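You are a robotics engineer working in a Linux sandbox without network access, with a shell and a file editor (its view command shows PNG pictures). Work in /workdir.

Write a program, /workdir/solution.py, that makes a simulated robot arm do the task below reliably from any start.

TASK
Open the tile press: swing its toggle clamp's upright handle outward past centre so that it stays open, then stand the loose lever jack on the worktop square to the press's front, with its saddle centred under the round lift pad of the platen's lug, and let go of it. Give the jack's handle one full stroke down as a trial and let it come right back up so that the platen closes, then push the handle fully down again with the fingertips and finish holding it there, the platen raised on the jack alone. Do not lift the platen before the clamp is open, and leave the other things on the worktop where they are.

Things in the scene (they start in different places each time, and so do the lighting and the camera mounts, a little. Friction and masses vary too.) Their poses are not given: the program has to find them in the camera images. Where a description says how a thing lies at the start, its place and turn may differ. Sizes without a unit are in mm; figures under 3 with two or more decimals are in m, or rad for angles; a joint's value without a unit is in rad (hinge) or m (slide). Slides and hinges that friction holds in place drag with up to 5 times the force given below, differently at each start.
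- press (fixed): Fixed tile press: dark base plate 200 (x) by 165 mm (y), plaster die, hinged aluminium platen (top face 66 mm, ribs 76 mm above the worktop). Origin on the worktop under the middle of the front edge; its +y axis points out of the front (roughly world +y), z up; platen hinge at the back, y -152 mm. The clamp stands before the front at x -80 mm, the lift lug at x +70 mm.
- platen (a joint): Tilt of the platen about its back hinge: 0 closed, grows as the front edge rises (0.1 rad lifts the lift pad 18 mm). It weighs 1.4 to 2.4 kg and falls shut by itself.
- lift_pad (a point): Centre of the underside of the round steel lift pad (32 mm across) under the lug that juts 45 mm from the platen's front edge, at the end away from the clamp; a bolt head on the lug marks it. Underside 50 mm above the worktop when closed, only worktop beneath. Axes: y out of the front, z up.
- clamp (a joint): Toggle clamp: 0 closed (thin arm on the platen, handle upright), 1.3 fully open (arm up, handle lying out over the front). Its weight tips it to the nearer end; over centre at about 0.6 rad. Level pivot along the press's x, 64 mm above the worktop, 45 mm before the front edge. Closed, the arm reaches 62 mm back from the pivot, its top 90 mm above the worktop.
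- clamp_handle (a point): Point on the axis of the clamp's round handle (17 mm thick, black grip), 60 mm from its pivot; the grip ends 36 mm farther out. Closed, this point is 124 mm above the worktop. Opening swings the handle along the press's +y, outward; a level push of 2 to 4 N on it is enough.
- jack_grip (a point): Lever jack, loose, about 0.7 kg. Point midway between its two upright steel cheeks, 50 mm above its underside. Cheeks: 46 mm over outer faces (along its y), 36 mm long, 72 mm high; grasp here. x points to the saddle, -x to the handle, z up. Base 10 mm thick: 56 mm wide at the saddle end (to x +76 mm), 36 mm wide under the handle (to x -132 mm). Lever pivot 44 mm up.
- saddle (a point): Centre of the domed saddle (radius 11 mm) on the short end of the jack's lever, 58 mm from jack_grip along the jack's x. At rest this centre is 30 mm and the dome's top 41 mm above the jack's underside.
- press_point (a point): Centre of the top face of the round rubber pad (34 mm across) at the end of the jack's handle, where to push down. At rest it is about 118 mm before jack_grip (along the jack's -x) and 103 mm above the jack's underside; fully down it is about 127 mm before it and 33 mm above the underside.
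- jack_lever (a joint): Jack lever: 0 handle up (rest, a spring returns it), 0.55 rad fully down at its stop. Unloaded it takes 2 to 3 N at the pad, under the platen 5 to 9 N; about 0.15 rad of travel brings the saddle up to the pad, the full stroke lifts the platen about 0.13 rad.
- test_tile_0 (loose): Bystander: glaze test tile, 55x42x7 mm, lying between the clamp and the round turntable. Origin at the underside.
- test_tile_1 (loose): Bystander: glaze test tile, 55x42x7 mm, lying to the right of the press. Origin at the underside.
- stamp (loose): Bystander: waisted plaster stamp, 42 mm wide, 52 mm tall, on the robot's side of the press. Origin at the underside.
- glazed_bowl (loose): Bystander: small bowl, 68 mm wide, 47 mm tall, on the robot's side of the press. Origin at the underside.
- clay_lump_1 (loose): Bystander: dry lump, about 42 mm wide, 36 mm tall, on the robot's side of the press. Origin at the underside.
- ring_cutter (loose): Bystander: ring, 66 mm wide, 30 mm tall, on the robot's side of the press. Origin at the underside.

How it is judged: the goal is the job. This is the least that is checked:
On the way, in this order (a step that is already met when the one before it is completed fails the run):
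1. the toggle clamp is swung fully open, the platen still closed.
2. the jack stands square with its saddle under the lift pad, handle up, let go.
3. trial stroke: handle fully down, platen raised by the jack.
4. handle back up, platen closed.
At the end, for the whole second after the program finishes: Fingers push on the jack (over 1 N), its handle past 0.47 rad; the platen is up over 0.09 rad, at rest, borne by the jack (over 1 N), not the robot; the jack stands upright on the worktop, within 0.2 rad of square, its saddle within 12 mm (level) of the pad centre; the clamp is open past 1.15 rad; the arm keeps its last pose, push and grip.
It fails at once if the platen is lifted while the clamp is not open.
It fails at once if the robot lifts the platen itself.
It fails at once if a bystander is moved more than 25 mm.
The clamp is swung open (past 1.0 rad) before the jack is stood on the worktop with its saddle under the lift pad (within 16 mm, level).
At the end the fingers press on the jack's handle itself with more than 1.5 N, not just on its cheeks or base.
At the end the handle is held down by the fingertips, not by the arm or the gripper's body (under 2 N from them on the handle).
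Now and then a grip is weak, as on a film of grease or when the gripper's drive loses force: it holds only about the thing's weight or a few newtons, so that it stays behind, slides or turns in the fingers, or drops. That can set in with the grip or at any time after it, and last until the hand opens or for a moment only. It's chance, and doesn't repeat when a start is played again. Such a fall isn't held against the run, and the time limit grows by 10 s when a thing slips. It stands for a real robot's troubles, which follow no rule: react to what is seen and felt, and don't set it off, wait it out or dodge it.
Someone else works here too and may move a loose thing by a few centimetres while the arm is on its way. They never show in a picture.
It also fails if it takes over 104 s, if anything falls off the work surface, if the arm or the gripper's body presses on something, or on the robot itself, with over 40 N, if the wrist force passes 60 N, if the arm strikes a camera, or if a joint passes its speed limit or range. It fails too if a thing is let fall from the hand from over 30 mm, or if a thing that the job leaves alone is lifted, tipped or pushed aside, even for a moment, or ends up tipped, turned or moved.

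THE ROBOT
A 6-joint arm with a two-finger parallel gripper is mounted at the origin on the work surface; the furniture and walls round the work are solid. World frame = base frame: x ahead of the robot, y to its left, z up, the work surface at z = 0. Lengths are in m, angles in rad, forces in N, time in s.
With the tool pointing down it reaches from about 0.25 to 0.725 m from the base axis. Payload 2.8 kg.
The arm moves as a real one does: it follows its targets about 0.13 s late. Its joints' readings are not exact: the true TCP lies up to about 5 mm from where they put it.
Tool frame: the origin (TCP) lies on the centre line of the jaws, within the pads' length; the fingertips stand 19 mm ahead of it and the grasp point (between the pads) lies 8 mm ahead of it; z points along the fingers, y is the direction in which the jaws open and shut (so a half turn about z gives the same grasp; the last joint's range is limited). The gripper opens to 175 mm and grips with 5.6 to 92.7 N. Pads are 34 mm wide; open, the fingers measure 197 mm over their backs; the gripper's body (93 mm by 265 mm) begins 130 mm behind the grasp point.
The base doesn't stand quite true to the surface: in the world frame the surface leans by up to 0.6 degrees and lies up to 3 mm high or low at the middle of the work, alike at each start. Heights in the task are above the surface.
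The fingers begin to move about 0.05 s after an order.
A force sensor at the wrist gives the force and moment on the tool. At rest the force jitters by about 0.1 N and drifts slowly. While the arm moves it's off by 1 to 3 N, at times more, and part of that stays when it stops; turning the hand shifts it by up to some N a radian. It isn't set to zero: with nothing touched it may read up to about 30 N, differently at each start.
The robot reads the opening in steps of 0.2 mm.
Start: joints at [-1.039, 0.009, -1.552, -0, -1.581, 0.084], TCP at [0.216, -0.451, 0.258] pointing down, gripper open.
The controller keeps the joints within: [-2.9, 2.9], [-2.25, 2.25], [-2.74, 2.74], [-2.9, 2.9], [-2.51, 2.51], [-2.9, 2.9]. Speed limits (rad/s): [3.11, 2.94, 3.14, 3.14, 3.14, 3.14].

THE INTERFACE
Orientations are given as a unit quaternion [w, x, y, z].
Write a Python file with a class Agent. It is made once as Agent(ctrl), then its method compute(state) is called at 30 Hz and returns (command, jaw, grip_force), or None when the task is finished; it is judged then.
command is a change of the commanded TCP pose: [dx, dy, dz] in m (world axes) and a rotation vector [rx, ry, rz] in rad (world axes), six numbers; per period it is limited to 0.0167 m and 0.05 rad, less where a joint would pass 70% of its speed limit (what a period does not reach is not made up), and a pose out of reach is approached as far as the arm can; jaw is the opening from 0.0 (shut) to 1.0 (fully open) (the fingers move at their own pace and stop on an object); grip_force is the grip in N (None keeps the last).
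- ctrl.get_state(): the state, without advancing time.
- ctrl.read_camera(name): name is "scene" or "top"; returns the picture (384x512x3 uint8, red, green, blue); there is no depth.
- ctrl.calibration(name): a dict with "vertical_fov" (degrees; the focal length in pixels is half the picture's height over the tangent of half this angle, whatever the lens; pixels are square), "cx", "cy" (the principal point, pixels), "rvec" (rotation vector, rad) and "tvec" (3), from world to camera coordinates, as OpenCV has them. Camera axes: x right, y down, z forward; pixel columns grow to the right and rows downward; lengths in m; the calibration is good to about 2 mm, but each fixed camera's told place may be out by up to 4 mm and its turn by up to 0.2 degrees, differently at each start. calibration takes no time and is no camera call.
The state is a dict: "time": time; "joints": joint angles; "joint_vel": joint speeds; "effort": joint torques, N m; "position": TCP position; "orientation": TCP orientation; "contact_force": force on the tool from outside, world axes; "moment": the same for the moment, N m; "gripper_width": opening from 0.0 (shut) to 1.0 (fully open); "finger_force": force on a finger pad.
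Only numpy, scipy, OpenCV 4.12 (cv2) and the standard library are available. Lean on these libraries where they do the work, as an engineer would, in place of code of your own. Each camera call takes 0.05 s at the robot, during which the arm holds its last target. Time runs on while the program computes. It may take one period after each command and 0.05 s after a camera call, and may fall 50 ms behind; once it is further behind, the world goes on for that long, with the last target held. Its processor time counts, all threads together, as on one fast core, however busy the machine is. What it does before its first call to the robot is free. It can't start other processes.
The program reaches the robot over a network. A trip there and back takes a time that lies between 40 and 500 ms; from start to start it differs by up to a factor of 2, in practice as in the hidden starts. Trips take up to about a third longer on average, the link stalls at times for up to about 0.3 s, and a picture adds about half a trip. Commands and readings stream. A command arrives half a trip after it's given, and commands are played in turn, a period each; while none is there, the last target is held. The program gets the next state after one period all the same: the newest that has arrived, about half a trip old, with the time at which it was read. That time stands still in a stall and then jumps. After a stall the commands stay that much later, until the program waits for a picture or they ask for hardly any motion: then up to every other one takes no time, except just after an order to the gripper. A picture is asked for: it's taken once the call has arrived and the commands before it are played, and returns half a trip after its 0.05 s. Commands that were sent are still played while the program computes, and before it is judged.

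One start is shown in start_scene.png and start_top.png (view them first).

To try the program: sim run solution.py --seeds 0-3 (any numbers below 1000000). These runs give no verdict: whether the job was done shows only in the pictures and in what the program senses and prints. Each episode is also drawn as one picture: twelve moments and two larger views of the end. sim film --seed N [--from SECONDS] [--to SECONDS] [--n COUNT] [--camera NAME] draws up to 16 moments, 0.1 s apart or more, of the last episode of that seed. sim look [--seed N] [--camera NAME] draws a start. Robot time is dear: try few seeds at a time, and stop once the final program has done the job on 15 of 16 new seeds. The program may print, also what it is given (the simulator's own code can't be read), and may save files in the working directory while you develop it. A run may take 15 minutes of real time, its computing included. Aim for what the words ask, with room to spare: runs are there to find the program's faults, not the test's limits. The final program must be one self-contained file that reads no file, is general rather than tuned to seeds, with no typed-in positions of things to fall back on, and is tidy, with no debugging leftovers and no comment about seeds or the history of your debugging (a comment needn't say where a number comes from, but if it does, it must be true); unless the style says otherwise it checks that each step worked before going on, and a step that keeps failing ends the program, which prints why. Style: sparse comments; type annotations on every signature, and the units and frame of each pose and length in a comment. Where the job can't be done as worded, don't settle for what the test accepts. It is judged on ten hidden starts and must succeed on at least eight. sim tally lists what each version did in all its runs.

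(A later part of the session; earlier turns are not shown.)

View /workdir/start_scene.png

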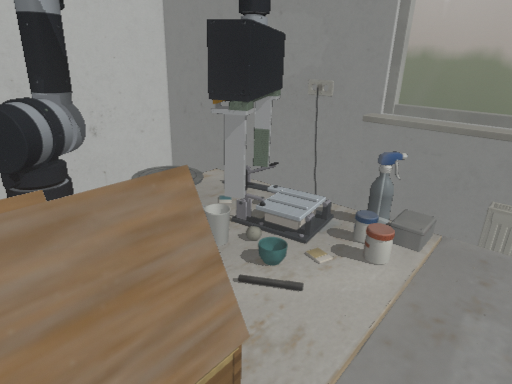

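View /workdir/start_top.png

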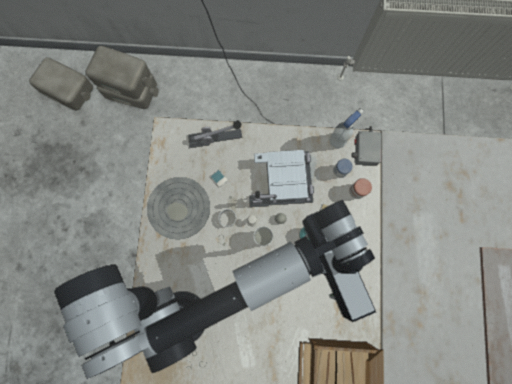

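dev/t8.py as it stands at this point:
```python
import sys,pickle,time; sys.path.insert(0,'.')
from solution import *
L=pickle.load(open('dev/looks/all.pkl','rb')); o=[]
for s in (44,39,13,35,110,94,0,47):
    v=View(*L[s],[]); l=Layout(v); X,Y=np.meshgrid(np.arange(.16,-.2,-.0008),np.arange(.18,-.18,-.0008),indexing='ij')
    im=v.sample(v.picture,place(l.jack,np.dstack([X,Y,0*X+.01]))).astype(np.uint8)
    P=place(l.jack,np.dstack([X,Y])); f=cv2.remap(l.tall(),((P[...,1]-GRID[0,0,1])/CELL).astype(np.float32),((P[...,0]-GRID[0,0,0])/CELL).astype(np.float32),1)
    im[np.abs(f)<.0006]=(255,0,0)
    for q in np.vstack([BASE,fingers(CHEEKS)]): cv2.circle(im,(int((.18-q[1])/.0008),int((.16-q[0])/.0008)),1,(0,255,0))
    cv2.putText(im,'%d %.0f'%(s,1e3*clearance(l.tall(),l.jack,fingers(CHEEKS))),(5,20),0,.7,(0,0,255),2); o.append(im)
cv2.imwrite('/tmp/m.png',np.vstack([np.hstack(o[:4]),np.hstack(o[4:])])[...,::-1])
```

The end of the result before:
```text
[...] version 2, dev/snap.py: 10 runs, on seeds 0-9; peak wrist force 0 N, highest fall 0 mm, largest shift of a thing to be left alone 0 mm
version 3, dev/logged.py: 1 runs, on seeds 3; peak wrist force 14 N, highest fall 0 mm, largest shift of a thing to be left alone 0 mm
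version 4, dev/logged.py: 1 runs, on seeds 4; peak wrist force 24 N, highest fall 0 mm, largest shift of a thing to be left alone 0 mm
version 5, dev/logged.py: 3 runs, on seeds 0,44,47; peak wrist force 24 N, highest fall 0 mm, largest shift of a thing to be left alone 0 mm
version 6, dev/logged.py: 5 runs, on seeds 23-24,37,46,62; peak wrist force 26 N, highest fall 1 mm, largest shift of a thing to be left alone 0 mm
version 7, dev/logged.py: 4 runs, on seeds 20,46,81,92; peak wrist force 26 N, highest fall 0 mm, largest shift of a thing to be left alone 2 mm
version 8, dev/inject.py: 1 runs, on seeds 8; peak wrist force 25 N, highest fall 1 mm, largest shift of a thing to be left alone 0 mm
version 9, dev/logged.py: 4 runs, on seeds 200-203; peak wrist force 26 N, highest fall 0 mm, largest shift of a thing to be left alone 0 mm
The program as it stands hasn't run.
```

```bash
cd /workdir && python3 -m pyflakes solution.py; time sim run solution.py --seeds 300-303
```

```text
seed 300: ran (50.98 s, 1.13 s of it while the program computed)
  peaks (forces smoothed over 0.04 s; joint_speed as a share of its limit): {'wrist_N': 23.89, 'joint_speed': 0.42}; upsets: ['jack was moved 15 mm at 8.1 s']
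  printed:
    Done: the platen is held up on the jack, which is seen 0.01 rad off square with its saddle 0.4 mm off centre.
seed 301: ran (55.9 s, 1.88 s of it while the program computed)
  peaks (forces smoothed over 0.04 s; joint_speed as a share of its limit): {'wrist_N': 27.93, 'joint_speed': 0.24}; upsets: ['jack was moved 23 mm at 9.7 s']
  printed:
    Done: the platen is held up on the jack, which is seen 0.07 rad off square with its saddle 0.5 mm off centre.
    It was stood a little off on purpose, to keep clear of a bystander.
seed 302: ran (50.53 s, 1.06 s of it while the program computed)
  peaks (forces smoothed over 0.04 s; joint_speed as a share of its limit): {'wrist_N': 24.67, 'joint_speed': 0.43}; upsets: ['jack was moved 35 mm at 5.7 s']
  printed:
    Done: the platen is held up on the jack, which is seen 0.01 rad off square with its saddle 0.4 mm off centre.
seed 303: ran (53.16 s, 1.5 s of it while the program computed)
  peaks (forces smoothed over 0.04 s; joint_speed as a share of its limit): {'wrist_N': 24.49, 'joint_speed': 0.23}
  printed:
    Done: the platen is held up on the jack, which is seen 0.01 rad off square with its saddle 0.6 mm off centre.
seed 300 drawn, picture: /workdir/pics/film_34_300.png
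seed 301 drawn, picture: /workdir/pics/film_34_301.png
seed 302 drawn, picture: /workdir/pics/film_34_302.png
seed 303 drawn, picture: /workdir/pics/film_34_303.png
4 run

real	1m53.894s
user	0m0.030s
sys	0m0.013s
```

View /workdir/pics/film_34_301.png

View /workdir/pics/film_34_302.png

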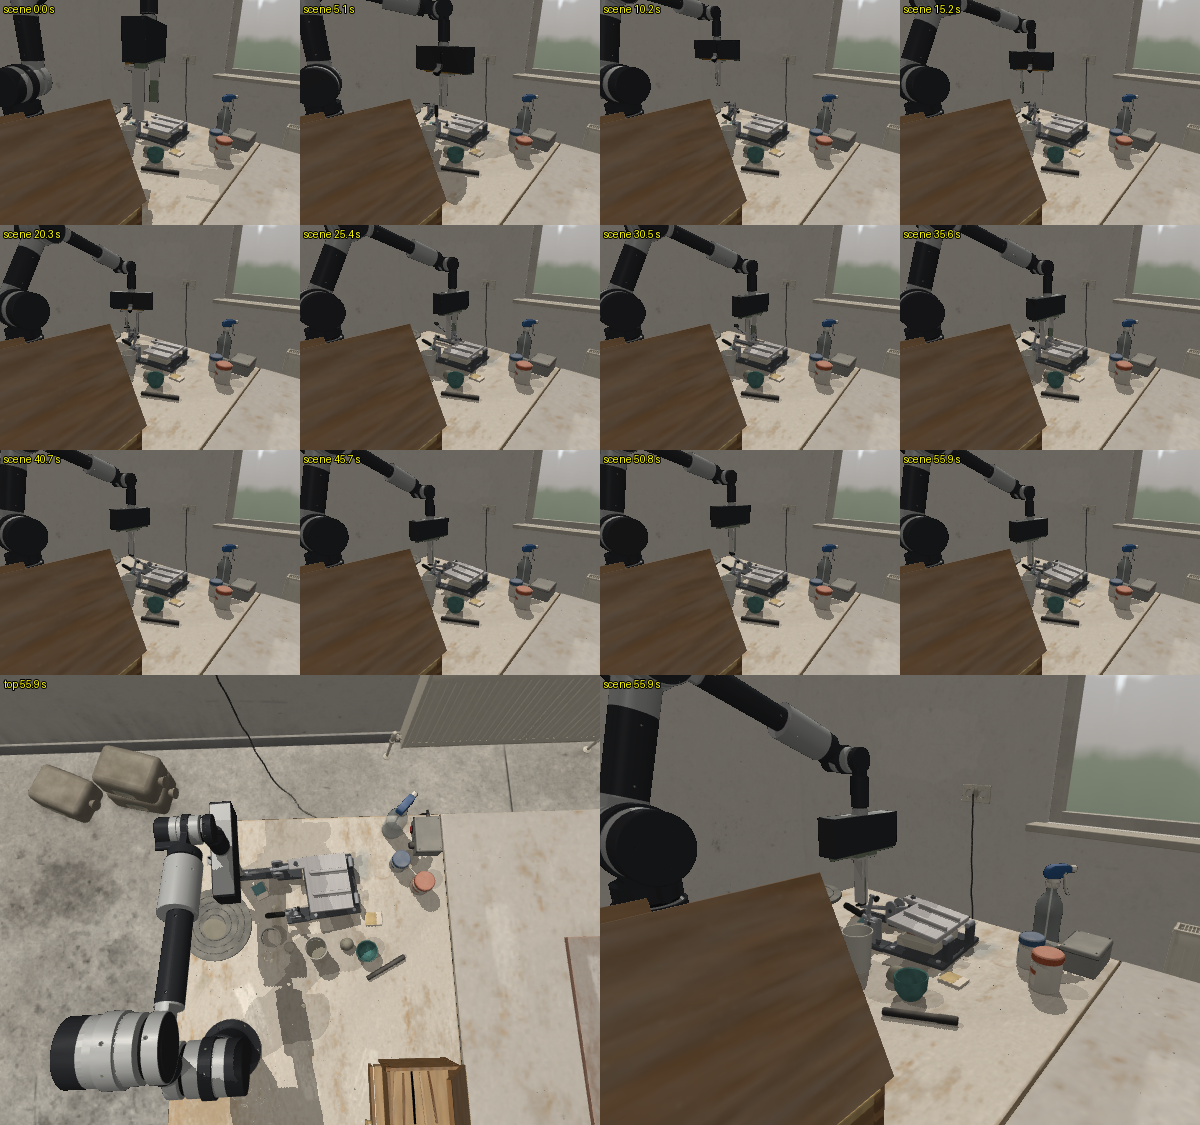

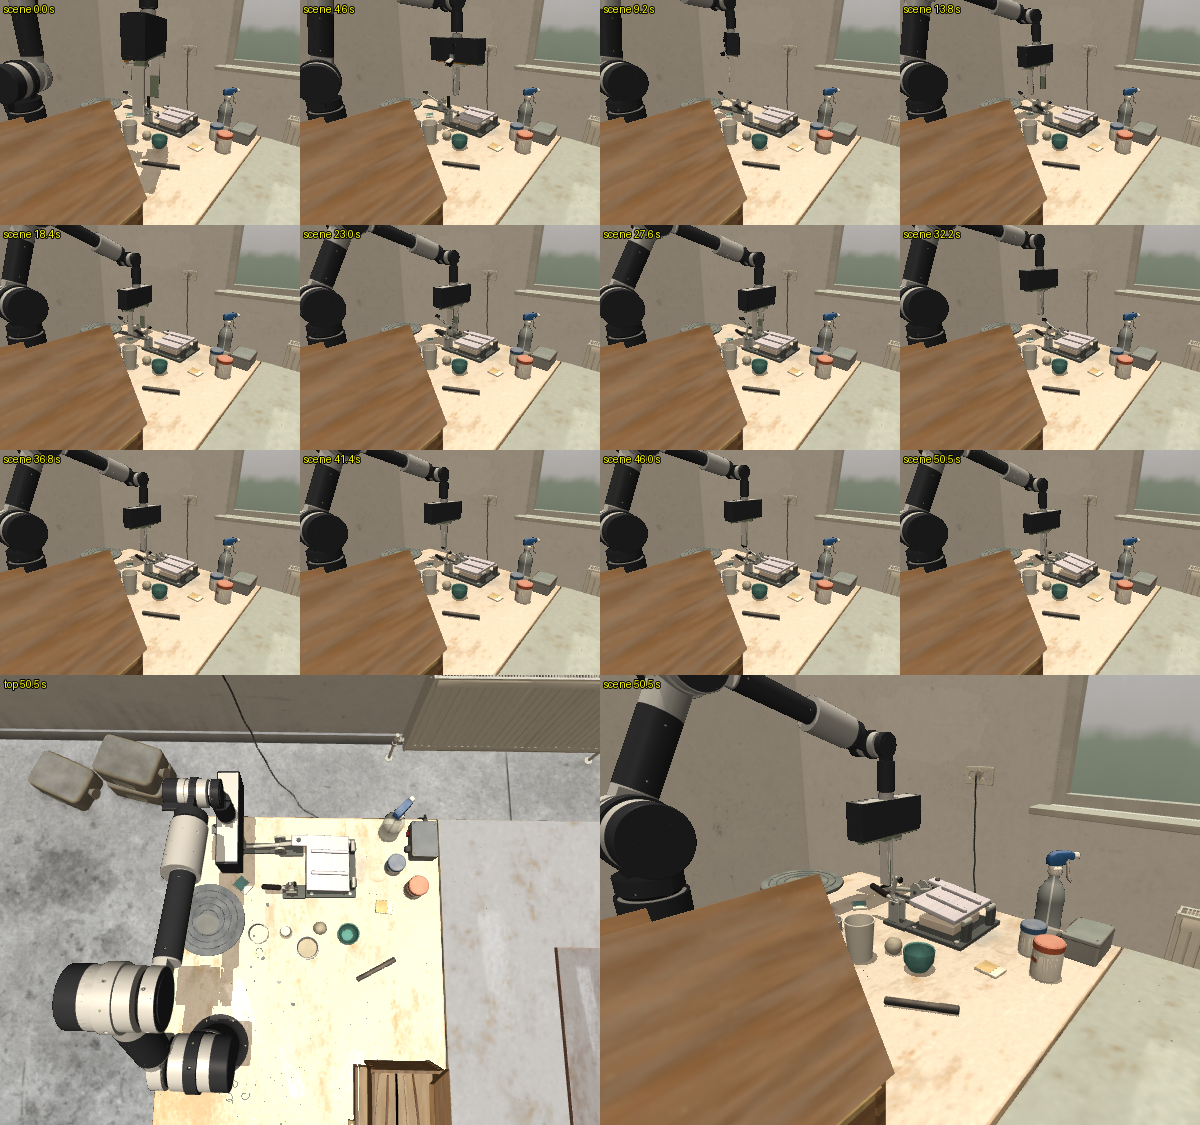

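```bash
cd /workdir && sim run solution.py --seeds 304-309
```

```text
seed 304: ran (53.61 s, 2.07 s of it while the program computed)
  peaks (forces smoothed over 0.04 s; joint_speed as a share of its limit): {'wrist_N': 24.29, 'joint_speed': 0.23}
  printed:
    Done: the platen is held up on the jack, which is seen 0.00 rad off square with its saddle 0.6 mm off centre.
seed 305: ran (57.61 s, 1.08 s of it while the program computed)
  peaks (forces smoothed over 0.04 s; joint_speed as a share of its limit): {'wrist_N': 25.4, 'joint_speed': 0.4}; upsets: ['jack was moved 32 mm at 9.4 s']
  printed:
    Done: the platen is held up on the jack, which is seen 0.00 rad off square with its saddle 0.7 mm off centre.
seed 306: ran (57.53 s, 1.2 s of it while the program computed)
  peaks (forces smoothed over 0.04 s; joint_speed as a share of its limit): {'wrist_N': 26.84, 'joint_speed': 0.4}; upsets: ['jack was moved 31 mm at 9.1 s']
  printed:
    Done: the platen is held up on the jack, which is seen 0.03 rad off square with its saddle 0.5 mm off centre.
    It was stood a little off on purpose, to keep clear of a bystander.
seed 307: ran (62.41 s, 1.37 s of it while the program computed)
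  peaks (forces smoothed over 0.04 s; joint_speed as a share of its limit): {'wrist_N': 23.67, 'joint_speed': 0.22}
  printed:
    Trying again: the jack slipped in the fingers or met something.
    Done: the platen is held up on the jack, which is seen 0.01 rad off square with its saddle 2.0 mm off centre.
seed 308: ran (73.68 s, 2.16 s of it while the program computed)
  peaks (forces smoothed over 0.04 s; joint_speed as a share of its limit): {'wrist_N': 25.94, 'joint_speed': 0.41}; upsets: ['jack was moved 21 mm at 8.0 s']
  printed:
    Done: the platen is held up on the jack, which is seen 0.01 rad off square with its saddle 0.4 mm off centre.
seed 309: ran (63.91 s, 1.62 s of it while the program computed)
  peaks (forces smoothed over 0.04 s; joint_speed as a share of its limit): {'wrist_N': 25.17, 'joint_speed': 0.35}
  printed:
    Trying again: the jack did not come up.
    Done: the platen is held up on the jack, which is seen 0.00 rad off square with its saddle 0.9 mm off centre.
seed 304 drawn, picture: /workdir/pics/film_40_304.png
seed 305 drawn, picture: /workdir/pics/film_40_305.png
seed 306 drawn, picture: /workdir/pics/film_40_306.png
seed 307 drawn, picture: /workdir/pics/film_40_307.png
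seed 308 drawn, picture: /workdir/pics/film_40_308.png
seed 309 drawn, picture: /workdir/pics/film_40_309.png
6 run
```

View /workdir/pics/film_40_307.png

View /workdir/pics/film_40_308.png

View /workdir/pics/film_40_309.png

```bash
cd /workdir && sim tally | tail -2
```

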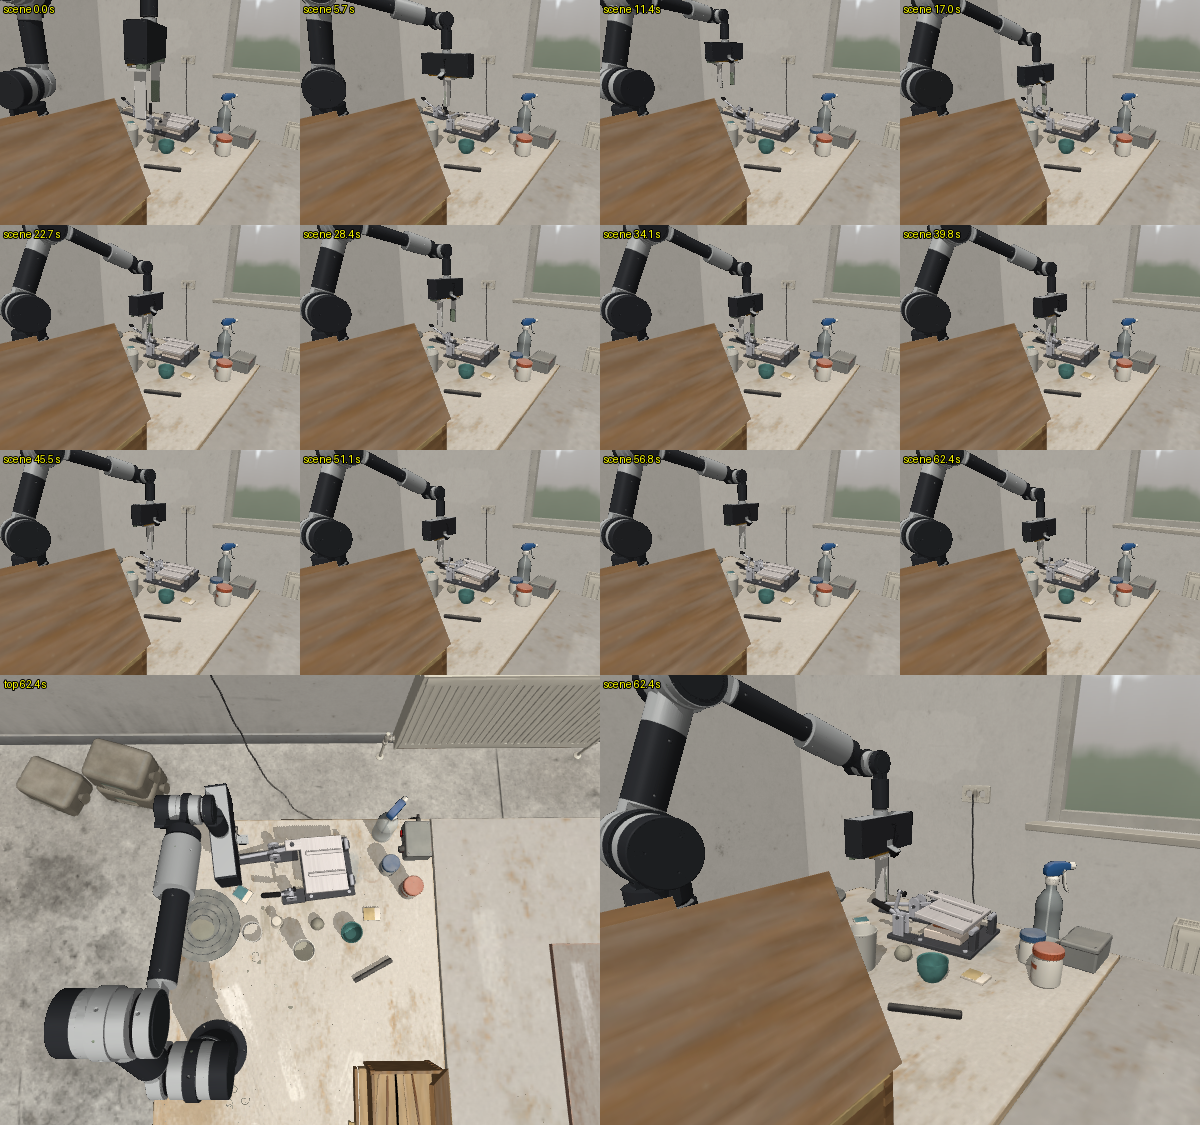

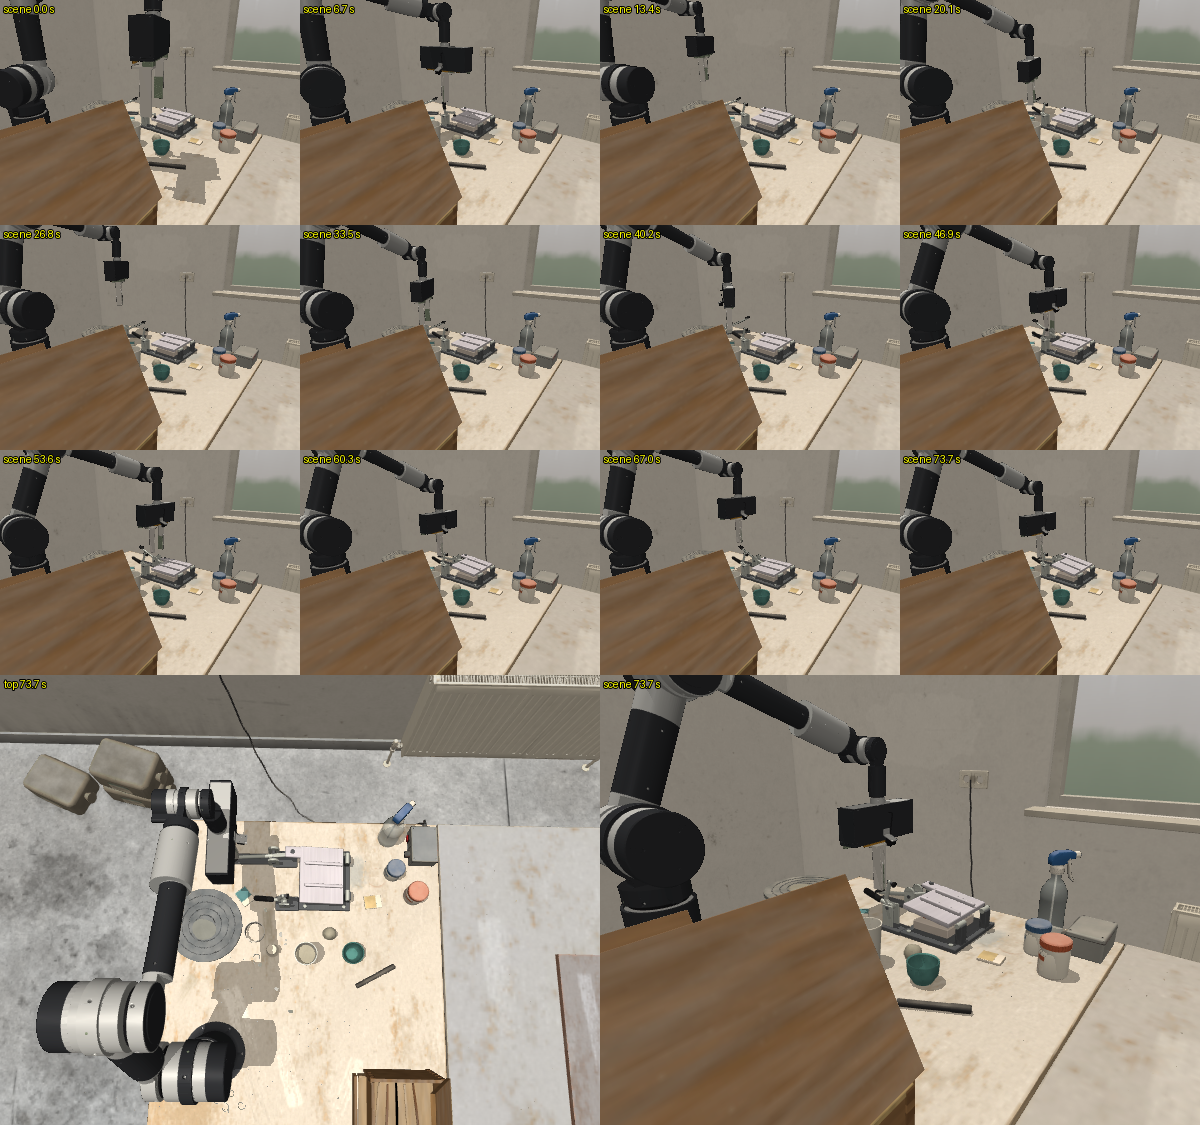

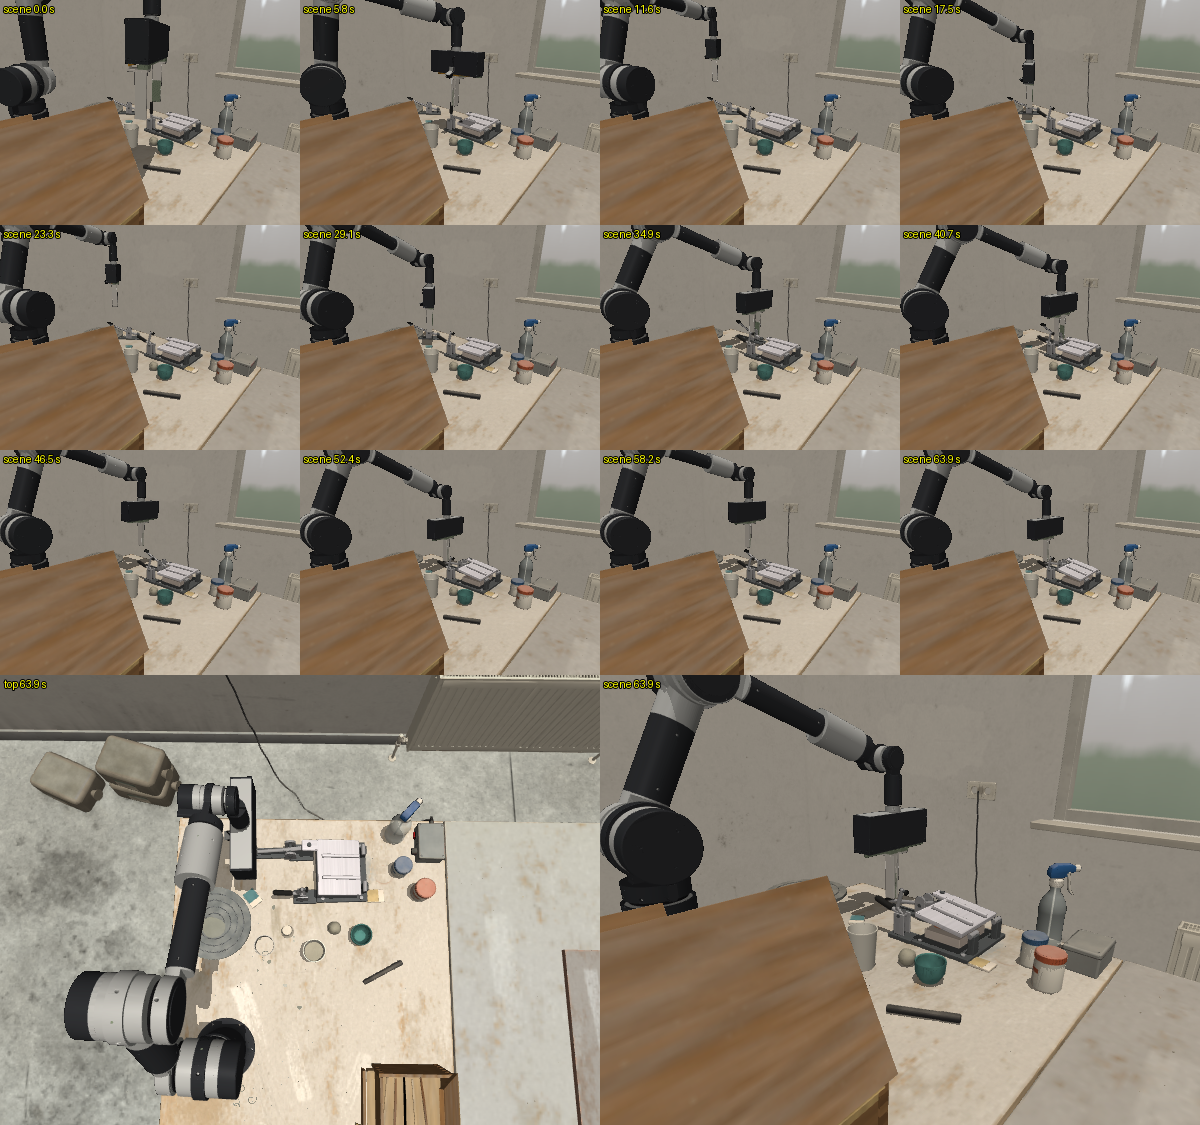

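```text
version 9, dev/logged.py: 4 runs, on seeds 200-203; peak wrist force 26 N, highest fall 0 mm, largest shift of a thing to be left alone 0 mm
version 10, solution.py as it stands: 10 runs, on seeds 300-309; peak wrist force 28 N, highest fall 0 mm, largest shift of a thing to be left alone 0 mm
```

```bash
cd /workdir && sim run solution.py --seeds 310-315; sim tally | tail -1
```

```text
seed 310: ran (52.92 s, 1.64 s of it while the program computed)
  peaks (forces smoothed over 0.04 s; joint_speed as a share of its limit): {'wrist_N': 24.44, 'joint_speed': 0.25}
  printed:
    Done: the platen is held up on the jack, which is seen 0.07 rad off square with its saddle 1.3 mm off centre.
    It was stood a little off on purpose, to keep clear of a bystander.
seed 311: ran (53.63 s, 1.38 s of it while the program computed)
  peaks (forces smoothed over 0.04 s; joint_speed as a share of its limit): {'wrist_N': 24.28, 'joint_speed': 0.39}
  printed:
    Done: the platen is held up on the jack, which is seen 0.01 rad off square with its saddle 1.2 mm off centre.
seed 312: ran (87.66 s, 1.62 s of it while the program computed)
  peaks (forces smoothed over 0.04 s; joint_speed as a share of its limit): {'wrist_N': 24.31, 'joint_speed': 0.35}; upsets: ['jack was moved 31 mm at 9.7 s']
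  printed:
    Done: the platen is held up on the jack, which is seen 0.01 rad off square with its saddle 2.1 mm off centre.
seed 313: ran (50.76 s, 1.28 s of it while the program computed)
  peaks (forces smoothed over 0.04 s; joint_speed as a share of its limit): {'wrist_N': 23.19, 'joint_speed': 0.21}; upsets: ['jack was moved 16 mm at 7.0 s']
  printed:
    Done: the platen is held up on the jack, which is seen 0.01 rad off square with its saddle 3.1 mm off centre.
seed 314: ran (89.58 s, 1.73 s of it while the program computed)
  peaks (forces smoothed over 0.04 s; joint_speed as a share of its limit): {'wrist_N': 26.27, 'joint_speed': 0.3}; upsets: ['jack was moved 18 mm at 6.8 s']
  printed:
    Trying again: the jack slipped in the fingers or met something.
    Trying again: the jack slipped in the fingers or met something.
    Done: the platen is held up on the jack, which is seen 0.01 rad off square with its saddle 2.9 mm off centre.
seed 315: ran (81.89 s, 1.91 s of it while the program computed)
  peaks (forces smoothed over 0.04 s; joint_speed as a share of its limit): {'wrist_N': 24.39, 'joint_speed': 0.4}
  printed:
    Trying again: the jack slipped in the fingers or met something.
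    Trying again: the jack slipped in the fingers or met something.
    Done: the platen is held up on the jack, which is seen 0.10 rad off square with its saddle 1.3 mm off centre.
    It was stood a little off on purpose, to keep clear of a bystander.
seed 310 drawn, picture: /workdir/pics/film_46_310.png
seed 311 drawn, picture: /workdir/pics/film_46_311.png
seed 312 drawn, picture: /workdir/pics/film_46_312.png
seed 313 drawn, picture: /workdir/pics/film_46_313.png
seed 314 drawn, picture: /workdir/pics/film_46_314.png
seed 315 drawn, picture: /workdir/pics/film_46_315.png
6 run
version 10, solution.py as it stands: 16 runs, on seeds 300-315; peak wrist force 28 N, highest fall 0 mm, largest shift of a thing to be left alone 0 mm
```

View /workdir/pics/film_46_312.png

View /workdir/pics/film_46_314.png

View /workdir/pics/film_46_315.png

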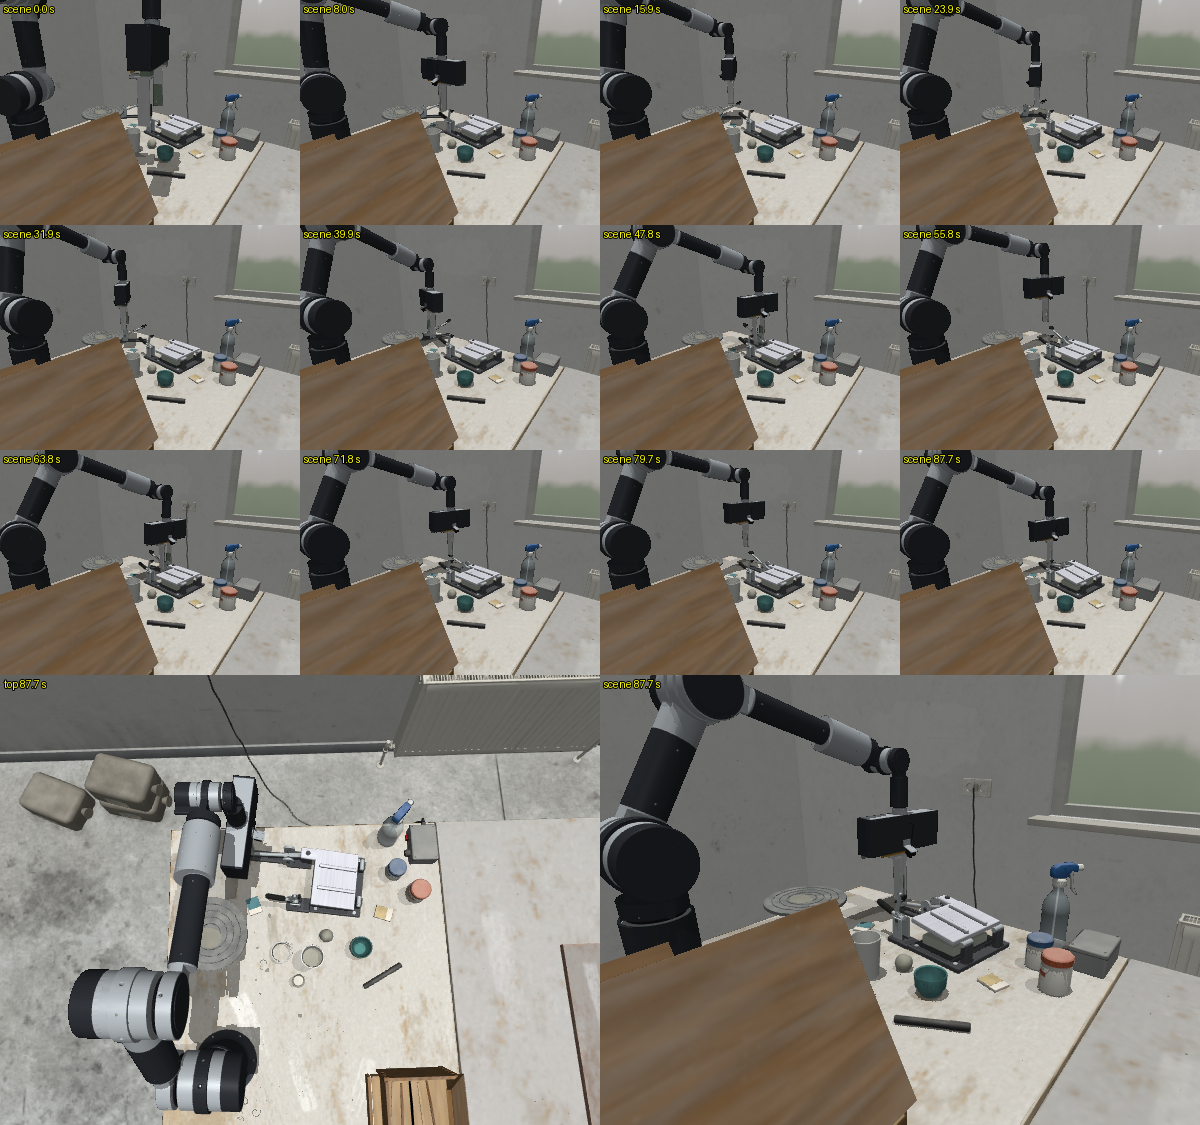

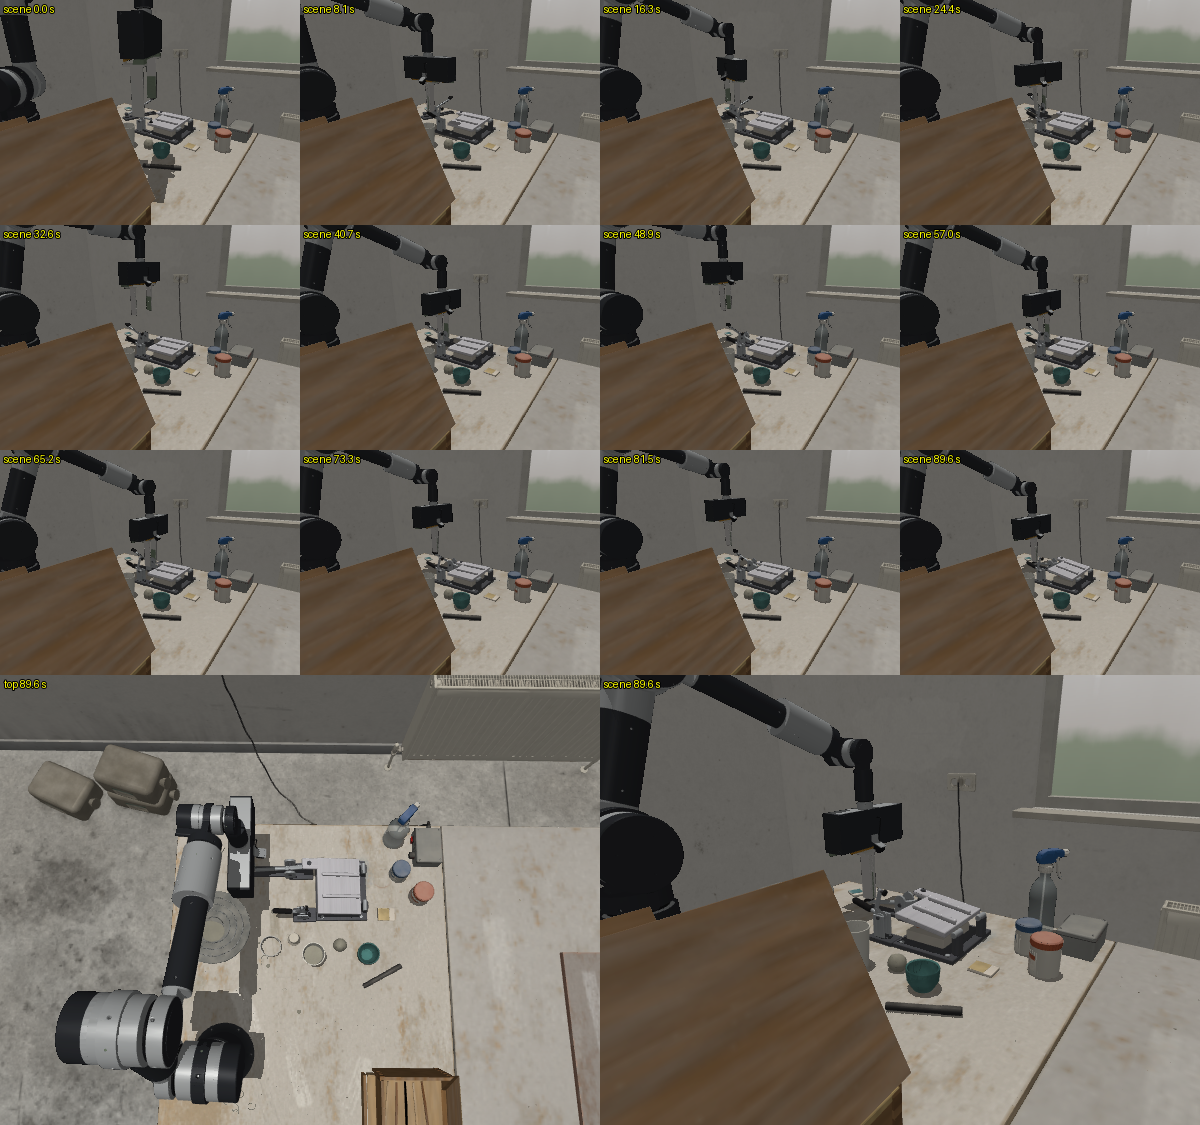

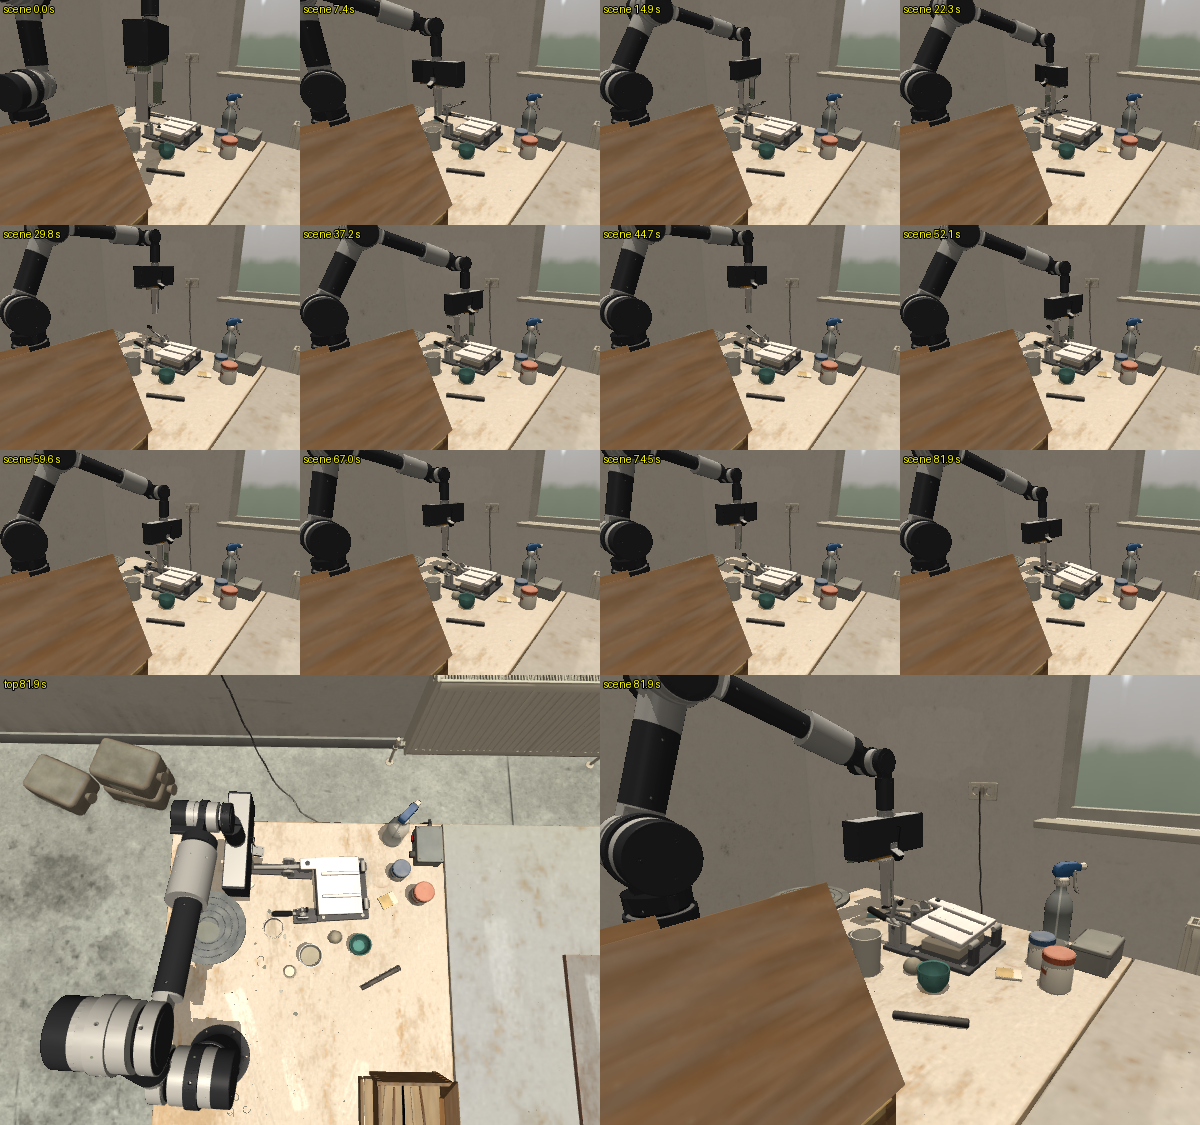

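```bash
cd /workdir && python3 - <<'E'
import cv2,glob,numpy as np
o=[]
for s in (300,303,304,305,306,310,311,313):
    im=cv2.imread(glob.glob(f'pics/film_*_{s}.png')[0])
    a=im[780:980,180:440]; b=im[830:1030,800:1060]
    t=cv2.resize(np.hstack([a,b]),None,fx=1.4,fy=1.4,interpolation=cv2.INTER_CUBIC); cv2.putText(t,str(s),(5,22),0,.8,(0,255,255),2); o.append(t)
cv2.imwrite('/tmp/m.png',np.vstack([np.hstack(o[i:i+2]) for i in range(0,8,2)]))
E
sim film --seed 315 --from 19 --to 43 --n 16 --camera top; sim film --seed 314 --from 22 --to 46 --n 16 --camera top
```

View /tmp/m.png

```text
picture: /workdir/pics/part_1_315.png
picture: /workdir/pics/part_2_314.png
```

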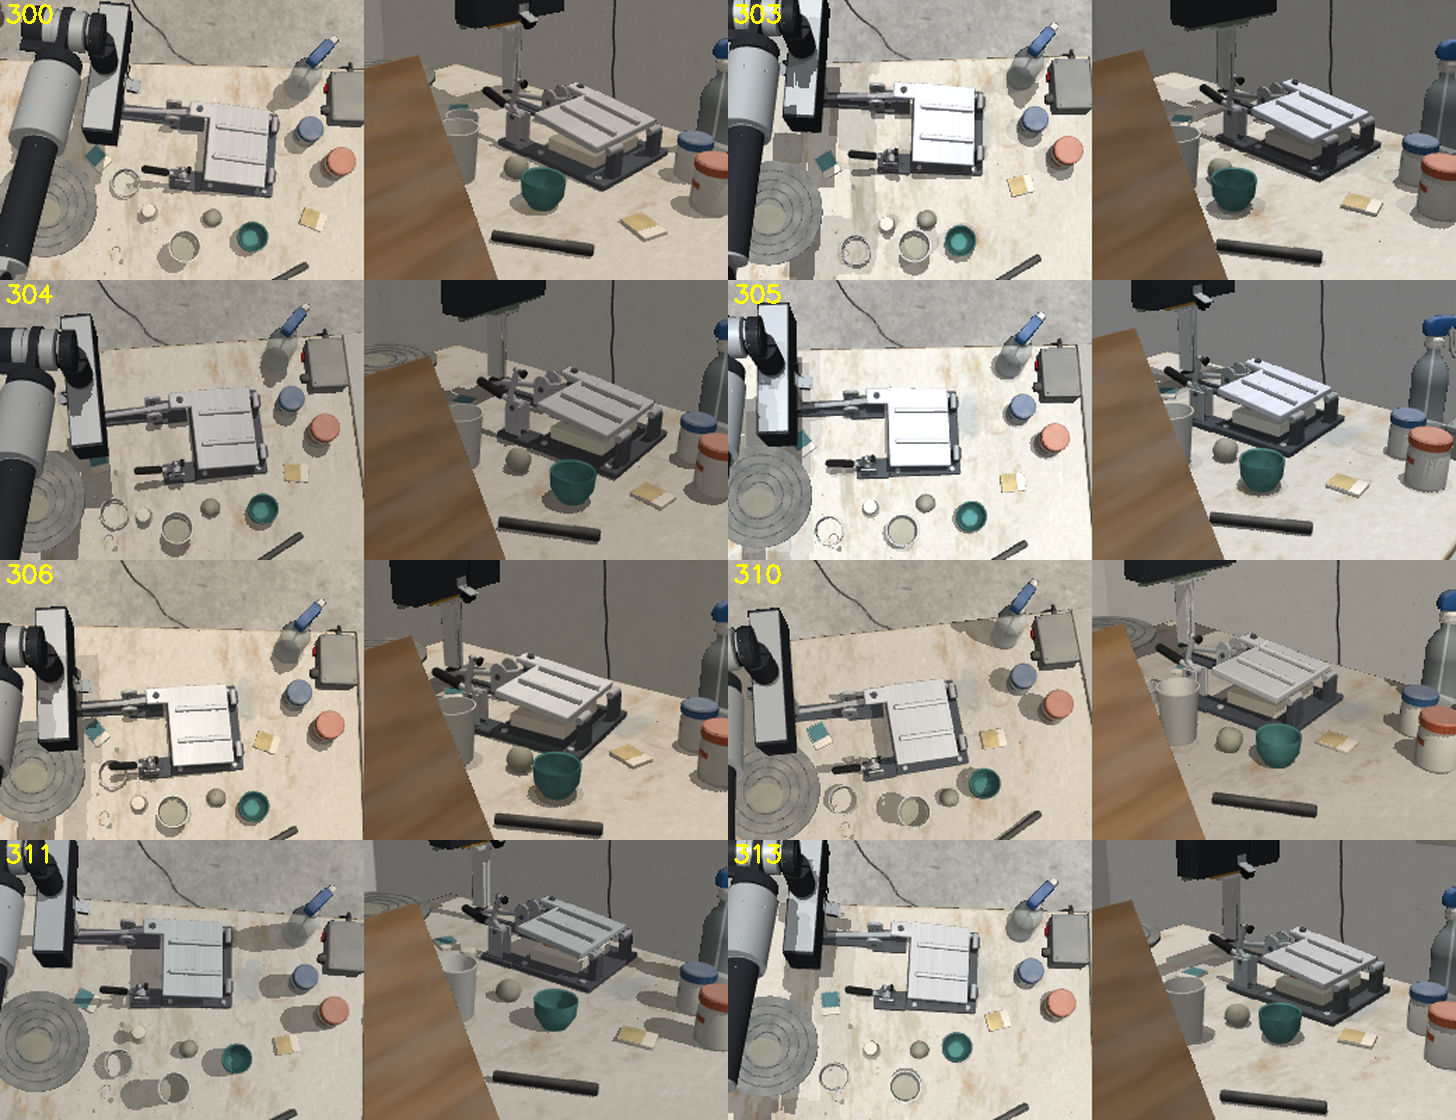

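View /workdir/pics/part_1_315.png

View /workdir/pics/part_2_314.png

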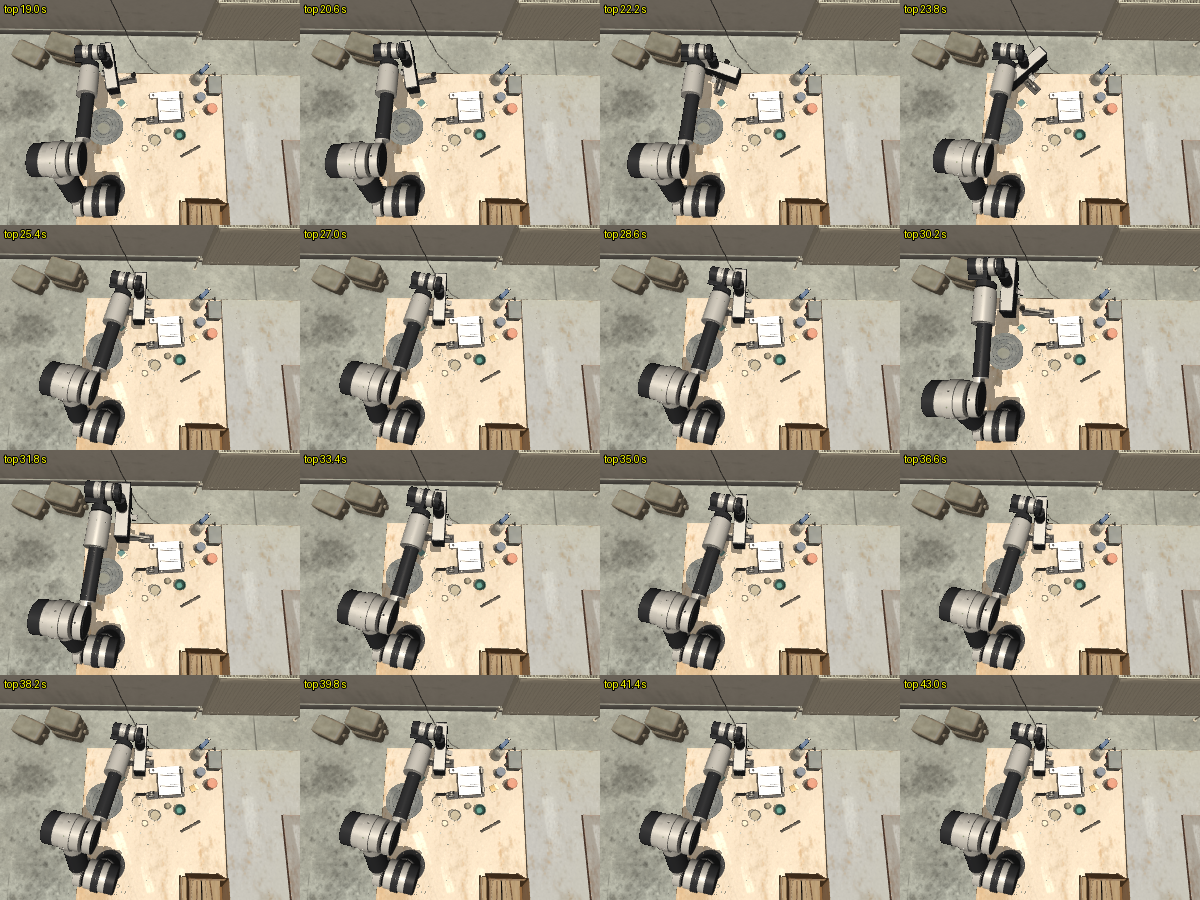

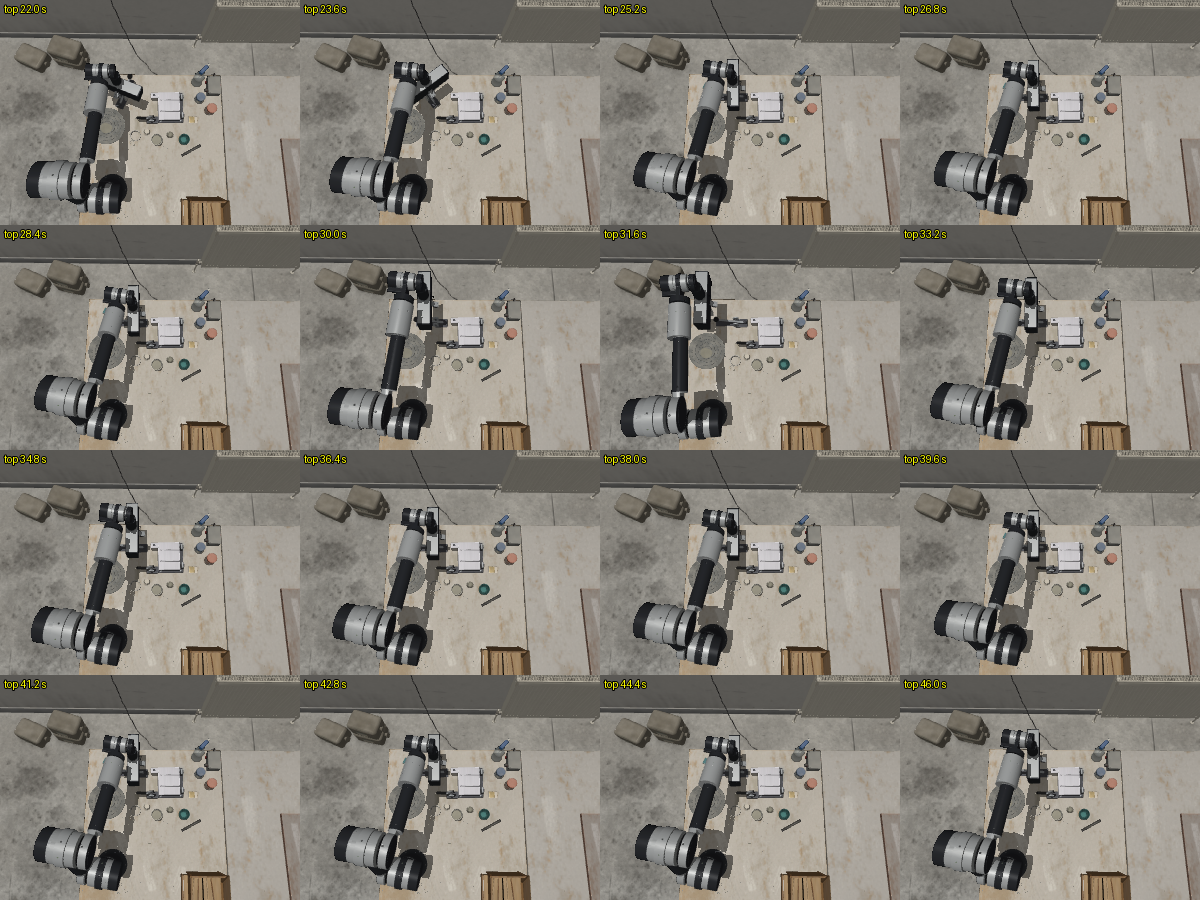

